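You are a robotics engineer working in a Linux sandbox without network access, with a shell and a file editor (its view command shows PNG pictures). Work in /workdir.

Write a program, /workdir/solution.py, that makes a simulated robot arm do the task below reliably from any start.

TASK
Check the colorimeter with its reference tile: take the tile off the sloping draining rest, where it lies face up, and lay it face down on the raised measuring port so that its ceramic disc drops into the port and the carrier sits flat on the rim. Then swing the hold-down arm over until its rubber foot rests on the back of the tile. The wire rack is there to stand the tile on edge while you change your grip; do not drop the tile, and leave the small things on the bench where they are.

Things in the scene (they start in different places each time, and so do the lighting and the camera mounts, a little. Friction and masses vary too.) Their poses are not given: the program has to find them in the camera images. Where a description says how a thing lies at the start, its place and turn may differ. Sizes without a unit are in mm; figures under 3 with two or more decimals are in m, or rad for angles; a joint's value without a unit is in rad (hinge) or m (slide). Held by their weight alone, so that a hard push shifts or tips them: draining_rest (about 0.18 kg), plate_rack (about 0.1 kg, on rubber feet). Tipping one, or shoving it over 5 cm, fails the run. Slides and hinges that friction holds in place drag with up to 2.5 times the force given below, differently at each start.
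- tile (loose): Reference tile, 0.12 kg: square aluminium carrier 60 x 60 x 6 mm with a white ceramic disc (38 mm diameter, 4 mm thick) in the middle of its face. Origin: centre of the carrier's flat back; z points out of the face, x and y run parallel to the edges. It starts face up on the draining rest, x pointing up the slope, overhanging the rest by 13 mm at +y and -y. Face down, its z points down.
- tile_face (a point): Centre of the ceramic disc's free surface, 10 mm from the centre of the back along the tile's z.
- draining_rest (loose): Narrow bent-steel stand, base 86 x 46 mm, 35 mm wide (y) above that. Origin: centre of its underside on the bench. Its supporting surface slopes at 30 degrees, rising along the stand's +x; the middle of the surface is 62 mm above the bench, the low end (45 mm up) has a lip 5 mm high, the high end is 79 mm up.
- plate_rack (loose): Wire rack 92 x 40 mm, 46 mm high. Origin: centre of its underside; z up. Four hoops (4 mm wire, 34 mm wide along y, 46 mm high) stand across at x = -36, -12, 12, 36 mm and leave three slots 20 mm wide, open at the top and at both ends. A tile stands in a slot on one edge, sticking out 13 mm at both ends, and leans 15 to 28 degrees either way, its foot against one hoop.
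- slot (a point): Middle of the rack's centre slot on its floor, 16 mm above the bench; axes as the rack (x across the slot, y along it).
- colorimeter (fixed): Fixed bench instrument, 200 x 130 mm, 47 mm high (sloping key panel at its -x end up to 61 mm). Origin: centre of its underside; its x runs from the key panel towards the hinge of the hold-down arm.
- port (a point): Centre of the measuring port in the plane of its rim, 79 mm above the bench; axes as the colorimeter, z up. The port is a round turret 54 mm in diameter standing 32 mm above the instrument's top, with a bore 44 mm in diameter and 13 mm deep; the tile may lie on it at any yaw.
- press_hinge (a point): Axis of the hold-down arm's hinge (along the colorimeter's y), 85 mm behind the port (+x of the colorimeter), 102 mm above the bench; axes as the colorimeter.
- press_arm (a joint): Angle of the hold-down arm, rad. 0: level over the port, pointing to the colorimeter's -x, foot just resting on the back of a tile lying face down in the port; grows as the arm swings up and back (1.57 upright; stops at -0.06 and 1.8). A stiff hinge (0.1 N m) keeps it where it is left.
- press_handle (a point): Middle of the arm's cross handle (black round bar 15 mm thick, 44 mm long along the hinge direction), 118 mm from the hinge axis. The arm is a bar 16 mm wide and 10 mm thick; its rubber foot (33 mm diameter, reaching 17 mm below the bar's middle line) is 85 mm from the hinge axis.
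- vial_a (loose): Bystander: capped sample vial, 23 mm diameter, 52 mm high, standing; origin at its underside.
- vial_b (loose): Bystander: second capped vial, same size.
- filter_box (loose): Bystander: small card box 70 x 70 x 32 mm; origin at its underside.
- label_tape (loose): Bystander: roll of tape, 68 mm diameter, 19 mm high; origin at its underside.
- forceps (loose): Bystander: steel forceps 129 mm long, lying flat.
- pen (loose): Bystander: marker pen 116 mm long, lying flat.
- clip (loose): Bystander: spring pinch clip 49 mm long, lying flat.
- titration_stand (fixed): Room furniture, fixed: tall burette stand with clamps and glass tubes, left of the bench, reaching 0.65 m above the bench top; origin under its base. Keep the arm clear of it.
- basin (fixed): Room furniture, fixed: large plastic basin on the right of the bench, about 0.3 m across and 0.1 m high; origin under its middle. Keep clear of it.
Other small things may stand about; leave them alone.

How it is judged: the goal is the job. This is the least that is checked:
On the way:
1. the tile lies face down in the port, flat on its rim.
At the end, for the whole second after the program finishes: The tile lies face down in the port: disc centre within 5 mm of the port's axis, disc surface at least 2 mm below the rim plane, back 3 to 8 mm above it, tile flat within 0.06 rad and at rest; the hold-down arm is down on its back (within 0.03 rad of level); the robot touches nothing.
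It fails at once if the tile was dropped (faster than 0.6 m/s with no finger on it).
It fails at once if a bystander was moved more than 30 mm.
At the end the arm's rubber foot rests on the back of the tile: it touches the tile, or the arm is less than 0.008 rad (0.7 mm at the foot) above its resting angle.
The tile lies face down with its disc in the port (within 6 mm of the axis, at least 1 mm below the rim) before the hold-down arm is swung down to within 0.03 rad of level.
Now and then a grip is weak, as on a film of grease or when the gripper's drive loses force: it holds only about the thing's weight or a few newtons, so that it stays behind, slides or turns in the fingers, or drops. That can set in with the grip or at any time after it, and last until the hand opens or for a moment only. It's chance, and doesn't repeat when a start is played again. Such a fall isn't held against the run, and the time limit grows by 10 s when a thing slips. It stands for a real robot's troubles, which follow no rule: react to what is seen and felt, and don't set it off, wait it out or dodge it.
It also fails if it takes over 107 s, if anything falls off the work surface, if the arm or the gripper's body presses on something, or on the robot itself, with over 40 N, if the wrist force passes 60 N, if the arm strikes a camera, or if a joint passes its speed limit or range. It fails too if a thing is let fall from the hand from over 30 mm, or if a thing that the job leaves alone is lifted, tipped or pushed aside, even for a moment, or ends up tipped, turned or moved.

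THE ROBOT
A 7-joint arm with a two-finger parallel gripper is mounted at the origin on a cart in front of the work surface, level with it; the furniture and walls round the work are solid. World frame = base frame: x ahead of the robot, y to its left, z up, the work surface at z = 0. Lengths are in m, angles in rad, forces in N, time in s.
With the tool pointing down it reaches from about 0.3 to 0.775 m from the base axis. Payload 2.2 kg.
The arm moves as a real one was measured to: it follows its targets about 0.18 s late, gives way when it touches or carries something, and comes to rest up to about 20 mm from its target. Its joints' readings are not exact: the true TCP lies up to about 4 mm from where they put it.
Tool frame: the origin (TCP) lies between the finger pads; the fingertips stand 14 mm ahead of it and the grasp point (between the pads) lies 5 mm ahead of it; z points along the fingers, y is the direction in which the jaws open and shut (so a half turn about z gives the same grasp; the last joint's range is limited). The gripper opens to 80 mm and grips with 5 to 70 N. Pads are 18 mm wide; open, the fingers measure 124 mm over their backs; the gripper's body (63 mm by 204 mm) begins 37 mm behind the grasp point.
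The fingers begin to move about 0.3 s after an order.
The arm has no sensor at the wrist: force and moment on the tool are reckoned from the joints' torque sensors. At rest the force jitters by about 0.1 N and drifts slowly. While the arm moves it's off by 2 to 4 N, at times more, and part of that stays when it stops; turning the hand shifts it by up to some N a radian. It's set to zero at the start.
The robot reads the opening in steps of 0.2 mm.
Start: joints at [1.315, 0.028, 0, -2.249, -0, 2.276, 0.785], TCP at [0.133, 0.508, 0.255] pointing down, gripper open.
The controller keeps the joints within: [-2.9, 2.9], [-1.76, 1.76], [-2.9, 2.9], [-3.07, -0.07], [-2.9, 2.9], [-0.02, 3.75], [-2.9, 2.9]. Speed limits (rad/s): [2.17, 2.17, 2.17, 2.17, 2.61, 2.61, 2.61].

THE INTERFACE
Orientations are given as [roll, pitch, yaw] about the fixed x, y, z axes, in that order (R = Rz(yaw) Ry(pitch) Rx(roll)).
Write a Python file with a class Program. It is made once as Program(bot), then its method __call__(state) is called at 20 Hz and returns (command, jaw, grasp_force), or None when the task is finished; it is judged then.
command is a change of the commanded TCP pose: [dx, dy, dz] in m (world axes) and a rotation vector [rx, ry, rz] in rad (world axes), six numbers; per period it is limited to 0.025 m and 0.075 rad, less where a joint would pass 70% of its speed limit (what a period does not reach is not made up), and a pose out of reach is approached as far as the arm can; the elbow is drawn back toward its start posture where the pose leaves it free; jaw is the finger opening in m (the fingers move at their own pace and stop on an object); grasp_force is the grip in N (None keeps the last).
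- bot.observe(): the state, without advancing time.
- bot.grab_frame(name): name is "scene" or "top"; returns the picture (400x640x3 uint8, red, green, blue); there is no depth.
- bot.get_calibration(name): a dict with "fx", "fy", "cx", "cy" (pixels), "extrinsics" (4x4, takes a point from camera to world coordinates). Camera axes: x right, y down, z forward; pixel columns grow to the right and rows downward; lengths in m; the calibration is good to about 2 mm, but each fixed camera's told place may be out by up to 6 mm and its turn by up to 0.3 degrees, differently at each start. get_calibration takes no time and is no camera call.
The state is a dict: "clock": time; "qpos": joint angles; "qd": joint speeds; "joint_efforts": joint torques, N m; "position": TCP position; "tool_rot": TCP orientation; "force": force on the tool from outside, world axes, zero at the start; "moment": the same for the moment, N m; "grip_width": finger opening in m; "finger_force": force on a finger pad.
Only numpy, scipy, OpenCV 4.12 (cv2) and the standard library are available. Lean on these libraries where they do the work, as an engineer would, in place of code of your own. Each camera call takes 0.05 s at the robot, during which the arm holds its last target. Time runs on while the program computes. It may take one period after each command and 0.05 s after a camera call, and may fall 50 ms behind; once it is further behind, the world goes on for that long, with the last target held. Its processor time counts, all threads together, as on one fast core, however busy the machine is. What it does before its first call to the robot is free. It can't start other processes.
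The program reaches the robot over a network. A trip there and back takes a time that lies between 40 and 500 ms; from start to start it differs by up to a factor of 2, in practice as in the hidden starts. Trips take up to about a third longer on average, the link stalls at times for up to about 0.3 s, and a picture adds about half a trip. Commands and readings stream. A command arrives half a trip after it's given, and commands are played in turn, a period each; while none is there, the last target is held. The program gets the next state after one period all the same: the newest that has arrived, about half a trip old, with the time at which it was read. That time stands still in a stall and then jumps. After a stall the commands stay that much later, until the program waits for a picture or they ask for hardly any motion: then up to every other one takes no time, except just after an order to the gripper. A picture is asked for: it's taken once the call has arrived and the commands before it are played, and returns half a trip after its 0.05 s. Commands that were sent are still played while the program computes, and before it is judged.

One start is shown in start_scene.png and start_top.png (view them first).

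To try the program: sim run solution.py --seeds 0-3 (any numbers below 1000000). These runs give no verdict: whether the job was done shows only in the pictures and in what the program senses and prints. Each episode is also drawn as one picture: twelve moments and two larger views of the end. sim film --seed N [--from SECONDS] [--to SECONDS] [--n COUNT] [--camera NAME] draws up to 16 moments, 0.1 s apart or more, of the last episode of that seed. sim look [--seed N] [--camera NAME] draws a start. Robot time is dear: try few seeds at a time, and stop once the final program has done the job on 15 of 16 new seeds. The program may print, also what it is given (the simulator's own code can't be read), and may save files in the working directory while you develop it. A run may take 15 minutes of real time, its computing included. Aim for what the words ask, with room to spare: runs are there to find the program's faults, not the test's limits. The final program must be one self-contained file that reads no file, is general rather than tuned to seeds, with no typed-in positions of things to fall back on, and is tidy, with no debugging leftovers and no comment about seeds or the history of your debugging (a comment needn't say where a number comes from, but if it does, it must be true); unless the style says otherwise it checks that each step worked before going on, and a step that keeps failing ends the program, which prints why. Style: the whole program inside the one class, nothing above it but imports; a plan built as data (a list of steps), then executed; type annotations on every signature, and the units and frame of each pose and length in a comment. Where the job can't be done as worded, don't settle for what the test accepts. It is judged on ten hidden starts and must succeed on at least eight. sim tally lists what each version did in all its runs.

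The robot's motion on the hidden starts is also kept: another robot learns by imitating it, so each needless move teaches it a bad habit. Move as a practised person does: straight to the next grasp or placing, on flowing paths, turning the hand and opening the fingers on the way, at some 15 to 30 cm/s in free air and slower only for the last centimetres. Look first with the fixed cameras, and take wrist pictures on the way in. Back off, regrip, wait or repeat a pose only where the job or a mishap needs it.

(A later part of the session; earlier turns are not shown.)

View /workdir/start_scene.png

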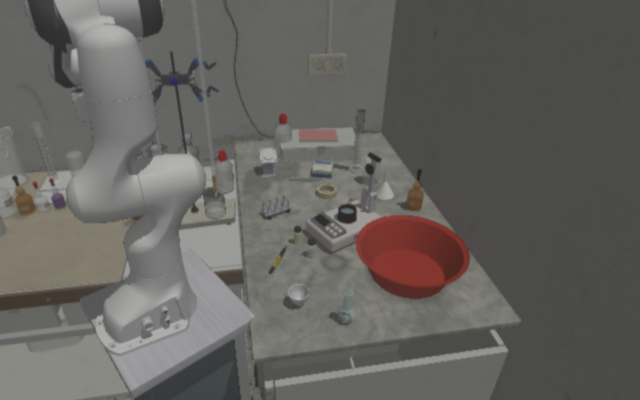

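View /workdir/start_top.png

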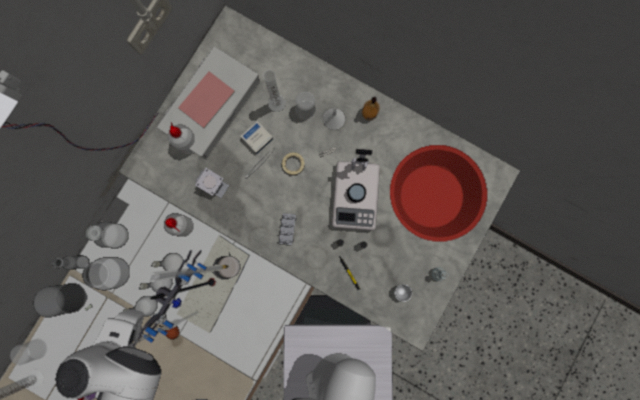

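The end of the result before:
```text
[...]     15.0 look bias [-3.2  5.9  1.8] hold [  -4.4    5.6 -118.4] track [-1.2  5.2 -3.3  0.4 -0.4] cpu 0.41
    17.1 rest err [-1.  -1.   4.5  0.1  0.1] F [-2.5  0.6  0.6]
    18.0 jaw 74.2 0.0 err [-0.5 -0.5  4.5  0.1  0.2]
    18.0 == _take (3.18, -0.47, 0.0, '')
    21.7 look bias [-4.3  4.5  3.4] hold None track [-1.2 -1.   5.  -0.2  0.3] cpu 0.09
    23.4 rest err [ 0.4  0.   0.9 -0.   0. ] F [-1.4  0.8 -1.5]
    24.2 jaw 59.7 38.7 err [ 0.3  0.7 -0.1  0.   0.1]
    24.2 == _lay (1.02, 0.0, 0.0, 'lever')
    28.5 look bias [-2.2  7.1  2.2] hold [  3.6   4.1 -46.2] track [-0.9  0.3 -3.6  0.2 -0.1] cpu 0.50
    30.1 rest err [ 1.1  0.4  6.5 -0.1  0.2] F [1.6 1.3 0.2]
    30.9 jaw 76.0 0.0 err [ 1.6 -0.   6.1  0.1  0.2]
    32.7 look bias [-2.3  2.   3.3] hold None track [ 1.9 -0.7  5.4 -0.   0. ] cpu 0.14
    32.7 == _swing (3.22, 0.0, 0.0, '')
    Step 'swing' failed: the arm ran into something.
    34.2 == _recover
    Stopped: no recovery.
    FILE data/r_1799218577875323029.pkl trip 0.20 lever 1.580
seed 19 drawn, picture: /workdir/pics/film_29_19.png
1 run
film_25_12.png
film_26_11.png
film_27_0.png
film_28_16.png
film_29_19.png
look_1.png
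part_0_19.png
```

```bash
cd /workdir; export OMP_NUM_THREADS=1 OPENBLAS_NUM_THREADS=1; cp solution.py old1.py; python3 - <<'E'
from ed import *
import solution, numpy as np
P=solution.Program
print(P._upright([0.088, 0.072, 0], -0.2, roll=-np.pi / 2)@[.0011,-.0013,.0008,1])
print(P._upright([0.041, 0.041, 0.072], np.pi / 4, np.pi - 0.3)@[.0007,-.0026,.0034,1])
method('_ways_lay','''
    def _ways_lay(self, step: Step, stage: Stage) -> tuple:
        side = -1.0 if stage.hold[2] > 0 else 1.0  # the fingers point along the heading, or against it
        forward = side * np.array([np.cos(step.heading), np.sin(step.heading)])

        def tile(ahead: float, up: float, dip: float) -> np.ndarray:
            """Pose of the tile so far (m) from its seat, its far edge dipped by an angle (rad)."""
            middle = self.colorimeter[:2, 3] + ahead * forward
            return np.r_[middle, self.RIM + 0.003 + up, step.heading, -side * dip]

        def hand(ahead: float, up: float, dip: float) -> np.ndarray:
            return self._holding(tile(ahead, up, dip), stage.hold)

        # The disc's low edge drops into the bore and slides up to its wall, which centres it.
        approach = [(hand(-0.030, 0.045, 0.1), self.FAST), (hand(-0.015, 0.020, 0.1), self.NEAR)]
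        final = [(hand(-0.013, 0.016, 0.1), 0.6 * self.SLOW), (hand(-0.006, 0.001, 0.1), self.SLOW),
                 (hand(0.005, -0.001, 0.08), 0.5 * self.SLOW), (hand(0, -0.002, 0), 0.4 * self.SLOW)]
        down = hand(0, 0, 0)
        away = self._moved(down, -0.04 * self._frame(down)[:3, 2] + [0, 0, 0.02])
        return approach, final, self.Stage(down, [(away, self.NEAR)], tile(0, 0, 0))
''')
edit('''        gaps, wanted = self._clearance(frames, with_lever=trials[0][1].action != "swing")
        # Getting clear of the last place is the same for every option, so it is not weighed.
        for index, (route, _) in enumerate(trials):
''','''        gaps, wanted = self._clearance(frames)
        for index, ((route, step), (approach, _, _)) in enumerate(zip(trials, ways)):
            if step.action == "swing":  # from here on the hold-down arm moves with the hand
                gaps[len(self._timed(route[2].hand, approach)) // 4 - 2:, index, -1] = 1
            # Getting clear of the last place is the same for every option, so it is not weighed.
''','def _clearance(self, frames: np.ndarray, with_lever: bool)','def _clearance(self, frames: np.ndarray)',
'''][:7 if with_lever else 6]''',']',
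'''(("stand", 0), ("lever", 6)) if (gap[index:index + 1] < 0.02).any()]''','''(("stand", 0), ("lever", -1)) if gap[index] < 0.02]''')
E
sed -i "s/room=P._clearance(P._frames(Q),step.action!='swing')\[0\];/room=P._clearance(P._frames(Q))[0];room[len(P._timed(st.hand,a))-8 if step.action=='swing' else 9999:,-1]=1;/; s/if step.action!='swing' or abs(np.diff(Q,axis=0)).max()>.12:/if 1:/" off.py
python3 off.py 'range(24)' | grep -v take | cut -c1-150
```

```text
[0.08923701 0.07256552 0.0013     1.        ]
[0.04307609 0.03939913 0.06854499 1.        ]
0 rest ([0.55, 0.284], 0.2) rack ([0.409, 0.191], 0.21) col ([0.591, 0.035], 0.02) t 1.62 0.70
     stand hd 3.35 tilt 50 slot 24 ws | stand 44 | 4.7s room 16 (ob 5 at 98%) play 0.73 (j7) vmax 1.61 q [ 0.2  0.8  0.2 -1.7  0.   1.6 -2.2]
     lay hd 0.65 tilt 53 slot 0 w | stand 56 | 4.8s room 20 (ob 5 at 91%) play 0.38 (j6) vmax 1.62 q [-0.   0.5 -0.  -2.2  2.1  2.5 -1.8]
     swing hd 3.17 tilt 0 slot 0 wl | stand 186 | 5.3s room 8 (ob 6 at 31%) play 0.59 (j7) vmax 1.81 q [ 0.   0.4  0.  -2.2 -0.   2.6 -2.3]
1 rest ([0.517, 0.375], 0.47) rack ([0.452, 0.137], 0.81) col ([0.559, -0.061], -0.07) t 1.28 0.88
     stand hd 0.81 tilt 37 slot 24 ws | stand -9 | 3.6s room -9 (ob 0 at 12%) play 0.09 (j6) vmax 3.35 q [-0.8  0.9  1.  -2.6  0.3  3.7 -0.5]
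     lay hd -0.69 tilt 25 slot 0 w | stand 36 | 3.9s room 21 (ob 2 at 87%) play 0.60 (j6) vmax 1.89 q [ 0.5  0.5 -0.6 -2.4 -0.2  3.2  1.7]
     swing hd -0.07 tilt 0 slot 0 w | stand 177 | 3.7s room 24 (ob 2 at 0%) play 0.60 (j6) vmax 2.49 q [-0.   0.3 -0.1 -2.3  0.1  2.6  0.7]
2 rest ([0.519, 0.3], 0.37) rack ([0.508, 0.186], -0.49) col ([0.551, 0.041], 0.08) t 1.82 0.74
     stand hd 2.65 tilt 32 slot -24 ws | stand 38 | 4.0s room 9 (ob 3 at 0%) play 0.64 (j4) vmax 1.76 q [-0.   0.6  0.3 -2.   0.2  2.1 -1.8]
     lay hd 1.02 tilt 53 slot 0 wl | stand 58 | 3.9s room 20 (ob 5 at 89%) play 0.61 (j4) vmax 1.54 q [-0.2  0.5  0.1 -2.3  1.6  2.4 -1.8]
     swing hd 3.22 tilt 0 slot 0 wl | stand 173 | 5.2s room 20 (ob 6 at 28%) play 0.56 (j7) vmax 1.46 q [ 0.   0.3  0.1 -2.3 -0.   2.6 -2.3]
3 rest ([0.549, 0.254], 0.41) rack ([0.492, 0.07], -0.15) col ([0.59, -0.046], 0.2) t 1.77 0.75
     stand hd -0.15 tilt 32 slot 24 w | stand 64 | 3.1s room 9 (ob 3 at 0%) play 0.14 (j6) vmax 1.44 q [ 0.6  0.6 -0.4 -2.6  0.   3.6  1.2]
     lay hd -0.43 tilt 40 slot 0 w | stand 128 | 3.8s room 11 (ob 5 at 0%) play 0.19 (j6) vmax 2.09 q [ 0.6  0.7 -0.7 -2.4 -0.   3.6  1.5]
     swing hd 0.20 tilt 0 slot 0 w | stand 129 | 3.9s room 20 (ob 2 at 0%) play 0.20 (j6) vmax 2.61 q [-0.1  0.4 -0.  -2.2  0.   2.6  0.5]
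4 rest ([0.631, 0.271], -0.23) rack ([0.53, 0.17], -0.33) col ([0.53, 0.005], -0.01) t 1.55 0.88
     stand hd 2.81 tilt 50 slot -24 w | stand 69 | 4.5s room 12 (ob 5 at 98%) play 0.62 (j4) vmax 1.63 q [-0.1  0.9  0.3 -1.6  0.2  1.6 -1.9]
     lay hd 0.93 tilt 53 slot 0 wl | stand 68 | 4.0s room 12 (ob 2 at 98%) play 0.57 (j4) vmax 1.28 q [-0.2  0.4  0.1 -2.3  1.7  2.4 -1.9]
     swing hd 3.13 tilt 0 slot 0 wl | stand 190 | 5.2s room 13 (ob 2 at 0%) play 0.58 (j7) vmax 1.49 q [-0.   0.2  0.  -2.4 -0.   2.6 -2.3]
5 rest ([0.492, 0.337], 0.28) rack ([0.475, 0.209], 0.31) col ([0.464, 0.036], 0.16) t 1.59 1.09
     stand hd 3.45 tilt 27 slot -24 ws | stand 26 | 4.8s room 8 (ob 3 at 0%) play 0.55 (j4) vmax 1.65 q [ 0.2  0.6  0.2 -2.  -0.1  2.1 -2.2]
     lay hd 0.79 tilt 53 slot 0 wl | stand 46 | 4.8s room 18 (ob 6 at 45%) play 0.36 (j4) vmax 1.41 q [ 0.1  0.3 -0.2 -2.6  2.   2.4 -2. ]
     swing hd 3.30 tilt 0 slot 0 wl | stand 153 | 5.4s room 13 (ob 6 at 31%) play 0.41 (j4) vmax 1.70 q [ 0.1  0.1 -0.  -2.6  0.   2.7 -2.4]
6 rest ([0.502, 0.362], 0.04) rack ([0.459, 0.197], -0.2) col ([0.608, 0.069], 0.14) t 1.22 0.77
     stand hd -0.20 tilt 32 slot 24 ws | stand 36 | 3.6s room 9 (ob 3 at 0%) play 0.31 (j6) vmax 2.41 q [ 1.3  0.7 -0.9 -2.5 -0.4  3.4  2.1]
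     lay hd -0.18 tilt 40 slot 0 w | stand 88 | 3.8s room 13 (ob 5 at 0%) play 0.20 (j6) vmax 1.79 q [ 0.7  0.7 -0.6 -2.3 -0.1  3.6  1.4]
     swing hd 0.14 tilt 0 slot 0 w | stand 117 | 3.9s room 26 (ob 5 at 0%) play 0.20 (j6) vmax 1.73 q [ 0.2  0.4 -0.  -2.1  0.   2.5  0.7]
7 rest ([0.474, 0.236], 0.42) rack ([0.493, 0.158], 0.47) col ([0.555, 0.02], 0.06) t 1.30 0.85
     stand hd 0.47 tilt 27 slot -24 w | stand 27 | 3.1s room 8 (ob 3 at 0%) play 0.19 (j6) vmax 1.25 q [-0.1  0.5  0.3 -2.6  0.1  3.6  0.4]
     lay hd 0.06 tilt 35 slot 0 w | stand 84 | 3.8s room 7 (ob 3 at 0%) play 0.14 (j6) vmax 1.25 q [-0.1  0.5  0.1 -2.5  0.1  3.6  0.7]
     swing hd 0.06 tilt 0 slot 0 w | stand 170 | 4.0s room 28 (ob 5 at 0%) play 0.15 (j6) vmax 1.83 q [ 0.   0.3 -0.  -2.3  0.   2.6  0.8]
8 rest ([0.602, 0.301], 0.66) rack ([0.442, 0.143], -0.18) col ([0.514, -0.008], 0.01) t 1.32 0.94
     stand hd 2.96 tilt 50 slot 24 w | stand 27 | 3.9s room 10 (ob 5 at 98%) play 0.63 (j4) vmax 1.81 q [-0.   0.8  0.2 -1.7  0.1  1.7 -2. ]
     lay hd 0.32 tilt 53 slot 0 wl | stand 89 | 4.8s room 19 (ob 5 at 0%) play 0.34 (j5) vmax 1.82 q [ 0.2  0.3 -0.2 -2.5  2.6  2.5 -2. ]
     swing hd 3.15 tilt 0 slot 0 wl | stand 194 | 5.6s room 13 (ob 6 at 33%) play 0.34 (j5) vmax 2.04 q [ 0.   0.2 -0.  -2.5  0.   2.7 -2.4]
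9 rest ([0.485, 0.185], 0.77) rack ([0.606, 0.193], 0.26) col ([0.463, -0.024], 0.14) t 1.94 1.26
     stand hd 0.26 tilt 32 slot -24 w | stand 32 | 3.1s room 9 (ob 3 at 0%) play 0.27 (j6) vmax 1.15 q [ 0.4  0.6 -0.  -2.3  0.1  3.5  0.8]
     lay hd 0.77 tilt 35 slot 0 wl | stand 85 | 3.9s room -3 (ob 6 at 40%) play 0.32 (j4) vmax 3.98 q [-0.1  0.3  0.  -2.5  1.7  2.7 -1.7]
     swing hd 3.28 tilt 0 slot 0 wl | stand 208 | 5.4s room 10 (ob 6 at 26%) play 0.34 (j7) vmax 1.48 q [-0.1  0.1 -0.  -2.6  0.   2.7 -2.6]
10 rest ([0.599, 0.242], -0.1) rack ([0.445, 0.193], 0.86) col ([0.593, -0.031], 0.19) t 1.65 1.74
     stand hd 0.86 tilt 37 slot 0 w | stand 31 | 3.1s room 11 (ob 3 at 0%) play 0.06 (j6) vmax 3.38 q [-0.5  0.7  0.7 -2.7 -0.1  3.7 -0. ]
     lay hd -0.44 tilt 40 slot 0 w | stand 10 | 3.8s room 10 (ob 0 at 18%) play 0.22 (j6) vmax 2.18 q [ 0.7  0.7 -0.6 -2.4  0.1  3.5  1.4]
     swing hd 0.19 tilt 0 slot 0 w | stand 127 | 3.9s room 26 (ob 5 at 0%) play 0.22 (j6) vmax 1.98 q [ 0.   0.4 -0.1 -2.2  0.   2.6  0.5]
11 rest ([0.45, 0.16], -0.46) rack ([0.568, 0.116], -0.12) col ([0.611, -0.026], 0.14) t 1.83 0.71
     stand hd -0.12 tilt 32 slot 0 w | stand 94 | 3.1s room 9 (ob 3 at 0%) play 0.28 (j6) vmax 1.05 q [ 0.7  0.7 -0.5 -2.4 -0.1  3.5  1.4]
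     lay hd -0.17 tilt 35 slot 0 w | stand 161 | 3.8s room 13 (ob 5 at 0%) play 0.27 (j6) vmax 1.23 q [ 0.2  0.6 -0.2 -2.3 -0.   3.5  1. ]
     swing hd 0.14 tilt 0 slot 0 w | stand 192 | 3.9s room 23 (ob 2 at 0%) play 0.27 (j6) vmax 1.74 q [-0.1  0.4  0.  -2.1 -0.   2.5  0.6]
12 rest ([0.47, 0.216], 0.24) rack ([0.58, 0.206], -0.1) col ([0.593, -0.062], 0.02) t 1.27 0.68
     stand hd -0.10 tilt 37 slot 0 w | stand 33 | 3.1s room 11 (ob 3 at 0%) play 0.31 (j6) vmax 1.06 q [ 1.   0.8 -0.6 -2.3 -0.   3.4  1.6]
     lay hd -0.61 tilt 35 slot 0 w | stand 133 | 3.8s room 13 (ob 2 at 89%) play 0.40 (j6) vmax 1.66 q [ 0.7  0.7 -0.8 -2.3 -0.2  3.3  1.8]
     swing hd 0.02 tilt 0 slot 0 w | stand 134 | 3.9s room 15 (ob 2 at 0%) play 0.41 (j6) vmax 2.51 q [-0.1  0.4 -0.1 -2.2  0.   2.6  0.6]
13 rest ([0.645, 0.251], -0.29) rack ([0.563, 0.167], -0.33) col ([0.598, -0.069], 0.01) t 1.28 0.65
     stand hd -0.33 tilt 43 slot 0 ws | stand 16 | 3.1s room 14 (ob 3 at 0%) play 0.30 (j6) vmax 1.89 q [ 1.3  1.  -0.9 -2.3 -0.2  3.4  2.1]
     lay hd -0.62 tilt 35 slot 0 w | stand 135 | 3.8s room 10 (ob 2 at 89%) play 0.42 (j6) vmax 1.55 q [ 0.7  0.7 -0.8 -2.3 -0.3  3.3  1.9]
     swing hd 0.01 tilt 0 slot 0 w | stand 136 | 3.9s room 12 (ob 2 at 0%) play 0.42 (j6) vmax 2.63 q [-0.1  0.4 -0.  -2.2  0.   2.5  0.6]
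14 rest ([0.495, 0.192], 0.35) rack ([0.571, 0.109], 0.21) col ([0.597, -0.021], 0.04) t 1.50 1.19
     stand hd 0.21 tilt 27 slot -24 w | stand 89 | 3.1s room 8 (ob 3 at 0%) play 0.30 (j6) vmax 1.21 q [ 0.1  0.5  0.1 -2.4  0.1  3.4  0.7]
     lay hd -0.27 tilt 30 slot 0 w | stand 153 | 3.9s room 6 (ob 5 at 3%) play 0.40 (j6) vmax 1.17 q [ 0.3  0.5 -0.4 -2.3 -0.1  3.4  1.2]
     swing hd 0.04 tilt 0 slot 0 w | stand 189 | 3.7s room 24 (ob 2 at 0%) play 0.40 (j6) vmax 1.73 q [ 0.   0.4 -0.  -2.2  0.   2.6  0.7]
15 rest ([0.584, 0.209], -0.38) rack ([0.452, 0.142], 0.34) col ([0.503, -0.0], 0.17) t 1.68 1.00
     stand hd 3.48 tilt 43 slot 0 w | stand 61 | 5.3s room 14 (ob 3 at 0%) play 0.60 (j7) vmax 1.53 q [ 0.2  0.7  0.2 -1.8 -0.1  1.8 -2.3]
     lay hd 0.49 tilt 53 slot 0 wl | stand 88 | 5.1s room 20 (ob 5 at 92%) play 0.36 (j6) vmax 1.67 q [ 0.1  0.3 -0.2 -2.5  2.3  2.5 -2. ]
     swing hd 3.32 tilt 0 slot 0 wl | stand 191 | 5.6s room 16 (ob 6 at 34%) play 0.35 (j7) vmax 1.89 q [-0.   0.2 -0.  -2.5  0.   2.7 -2.5]
16 rest ([0.517, 0.168], 0.2) rack ([0.405, 0.112], 0.58) col ([0.575, -0.022], 0.21) t 1.26 0.60
     stand hd 0.58 tilt 22 slot 24 w | stand 64 | 3.1s room 7 (ob 3 at 0%) play 0.26 (j6) vmax 1.51 q [-0.3  0.4  0.6 -2.7  0.3  3.5  0.1]
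     lay hd -0.11 tilt 30 slot 0 w | stand 67 | 3.9s room 23 (ob 2 at 98%) play 0.33 (j6) vmax 1.15 q [ 0.1  0.5 -0.1 -2.4  0.1  3.4  0.8]
     swing hd 0.21 tilt 0 slot 0 w | stand 199 | 3.8s room 24 (ob 2 at 0%) play 0.33 (j6) vmax 1.84 q [-0.   0.3 -0.  -2.2  0.   2.6  0.5]
17 rest ([0.528, 0.297], 0.31) rack ([0.469, 0.159], 0.22) col ([0.574, -0.033], -0.13) t 1.20 0.64
     stand hd 0.22 tilt 27 slot 0 w | stand 26 | 3.1s room 8 (ob 3 at 0%) play 0.18 (j6) vmax 1.59 q [ 0.5  0.5 -0.2 -2.6 -0.   3.6  1. ]
     lay hd -0.44 tilt 30 slot 0 w | stand 111 | 3.9s room 18 (ob 4 at 0%) play 0.41 (j6) vmax 1.41 q [ 0.5  0.6 -0.6 -2.4 -0.2  3.3  1.5]
     swing hd -0.13 tilt 0 slot 0 w | stand 165 | 3.8s room 27 (ob 2 at 0%) play 0.42 (j6) vmax 1.70 q [ 0.   0.3 -0.1 -2.3  0.1  2.6  0.8]
18 rest ([0.586, 0.3], 0.1) rack ([0.619, 0.163], 0.43) col ([0.582, -0.043], -0.13) t 1.46 0.61
     stand hd 0.43 tilt 43 slot 24 w | stand 64 | 3.1s room 14 (ob 3 at 0%) play 0.12 (j6) vmax 1.26 q [-0.   0.8  0.3 -2.1 -0.1  3.6  0.5]
     lay hd -0.76 tilt 53 slot 0 w | stand 24 | 3.8s room 13 (ob 3 at 0%) play 0.34 (j6) vmax 2.14 q [ 1.2  1.1 -1.  -2.4  0.2  3.4  1.9]
     swing hd -0.13 tilt 0 slot 0 w | stand 24 | 4.2s room 22 (ob 5 at 0%) play 0.34 (j6) vmax 1.72 q [ 0.1  0.4 -0.1 -2.2  0.1  2.6  0.8]
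19 rest ([0.519, 0.383], 0.46) rack ([0.519, 0.108], 0.04) col ([0.561, -0.04], 0.08) t 1.23 0.63
     stand hd 3.18 tilt 37 slot 0 ws | stand -3 | 4.5s room -3 (ob 0 at 9%) play 0.43 (j4) vmax 1.63 q [ 0.   0.8  0.2 -1.7 -0.   1.8 -2.2]
     lay hd 1.34 tilt 46 slot 0 wl | stand 116 | 4.0s room 15 (ob 5 at 0%) play 0.28 (j6) vmax 1.16 q [-0.3  0.5  0.1 -2.1  1.1  2.2 -1.7]
     swing hd 0.08 tilt 0 slot 0 w | stand 234 | 4.2s room 19 (ob 2 at 0%) play 0.77 (j4) vmax 2.82 q [-0.   0.3 -0.  -2.3  0.   2.6  0.6]
20 rest ([0.574, 0.21], 0.21) rack ([0.407, 0.162], 0.27) col ([0.538, -0.05], 0.15) t 1.35 0.35
     stand hd 3.42 tilt 50 slot 24 w | stand 47 | 4.7s room 17 (ob 3 at 0%) play 0.67 (j7) vmax 1.62 q [ 0.2  0.8  0.2 -1.8 -0.   1.6 -2.2]
     lay hd 1.09 tilt 53 slot 0 wl | stand 78 | 4.5s room 3 (ob 2 at 98%) play 0.34 (j6) vmax 0.97 q [-0.4  0.5  0.  -2.2  1.4  2.2 -1.8]
     swing hd 3.29 tilt 0 slot 0 wl | stand 240 | 5.2s room 2 (ob 2 at 2%) play 0.30 (j7) vmax 1.22 q [-0.2  0.3  0.  -2.4 -0.   2.6 -2.6]
21 rest ([0.47, 0.239], -0.29) rack ([0.595, 0.241], -0.12) col ([0.504, -0.013], 0.11) t 1.34 0.80
     stand hd 3.03 tilt 37 slot -24 ws | stand 63 | 4.8s room 11 (ob 3 at 0%) play 0.60 (j4) vmax 1.46 q [ 0.2  1.   0.2 -1.2  0.1  1.6 -1.9]
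     lay hd 0.42 tilt 53 slot 0 wl | stand 39 | 4.8s room 9 (ob 2 at 98%) play 0.46 (j4) vmax 1.63 q [ 0.   0.3 -0.1 -2.5  2.4  2.5 -2. ]
     swing hd 3.25 tilt 0 slot 0 wl | stand 206 | 5.6s room 9 (ob 2 at 0%) play 0.40 (j7) vmax 1.94 q [-0.   0.2 -0.  -2.5  0.   2.7 -2.5]
22 rest ([0.503, 0.166], -0.01) rack ([0.392, 0.184], 0.16) col ([0.576, -0.032], 0.14) t 1.63 0.72
     stand hd 0.16 tilt 22 slot 24 w | stand 34 | 3.1s room 7 (ob 3 at 0%) play 0.28 (j6) vmax 1.22 q [ 0.9  0.4 -0.5 -2.7 -0.2  3.5  1.4]
     lay hd -0.18 tilt 25 slot 0 w | stand 78 | 3.9s room 14 (ob 3 at 0%) play 0.48 (j6) vmax 1.10 q [ 0.1  0.5 -0.2 -2.4  0.   3.3  0.9]
     swing hd 0.14 tilt 0 slot 0 w | stand 210 | 3.7s room 20 (ob 2 at 0%) play 0.48 (j6) vmax 1.87 q [-0.   0.3 -0.  -2.2  0.   2.6  0.6]
23 rest ([0.502, 0.2], -0.03) rack ([0.61, 0.188], 0.16) col ([0.449, 0.047], -0.01) t 1.13 0.85
     stand hd 3.30 tilt 32 slot 24 w | stand 52 | 4.8s room 9 (ob 3 at 0%) play 0.25 (j4) vmax 1.45 q [ 0.2  1.2  0.1 -0.9 -0.   1.5 -2.2]
     lay hd 0.93 tilt 53 slot 0 wl | stand 80 | 4.5s room -21 (ob 6 at 47%) play 0.41 (j4) vmax 1.36 q [-0.1  0.3 -0.  -2.6  1.9  2.3 -2. ]
     swing hd 3.13 tilt 0 slot 0 wl | stand 141 | 5.1s room 12 (ob 6 at 28%) play 0.40 (j4) vmax 1.60 q [ 0.1  0.1  0.  -2.7 -0.   2.7 -2.2]
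```

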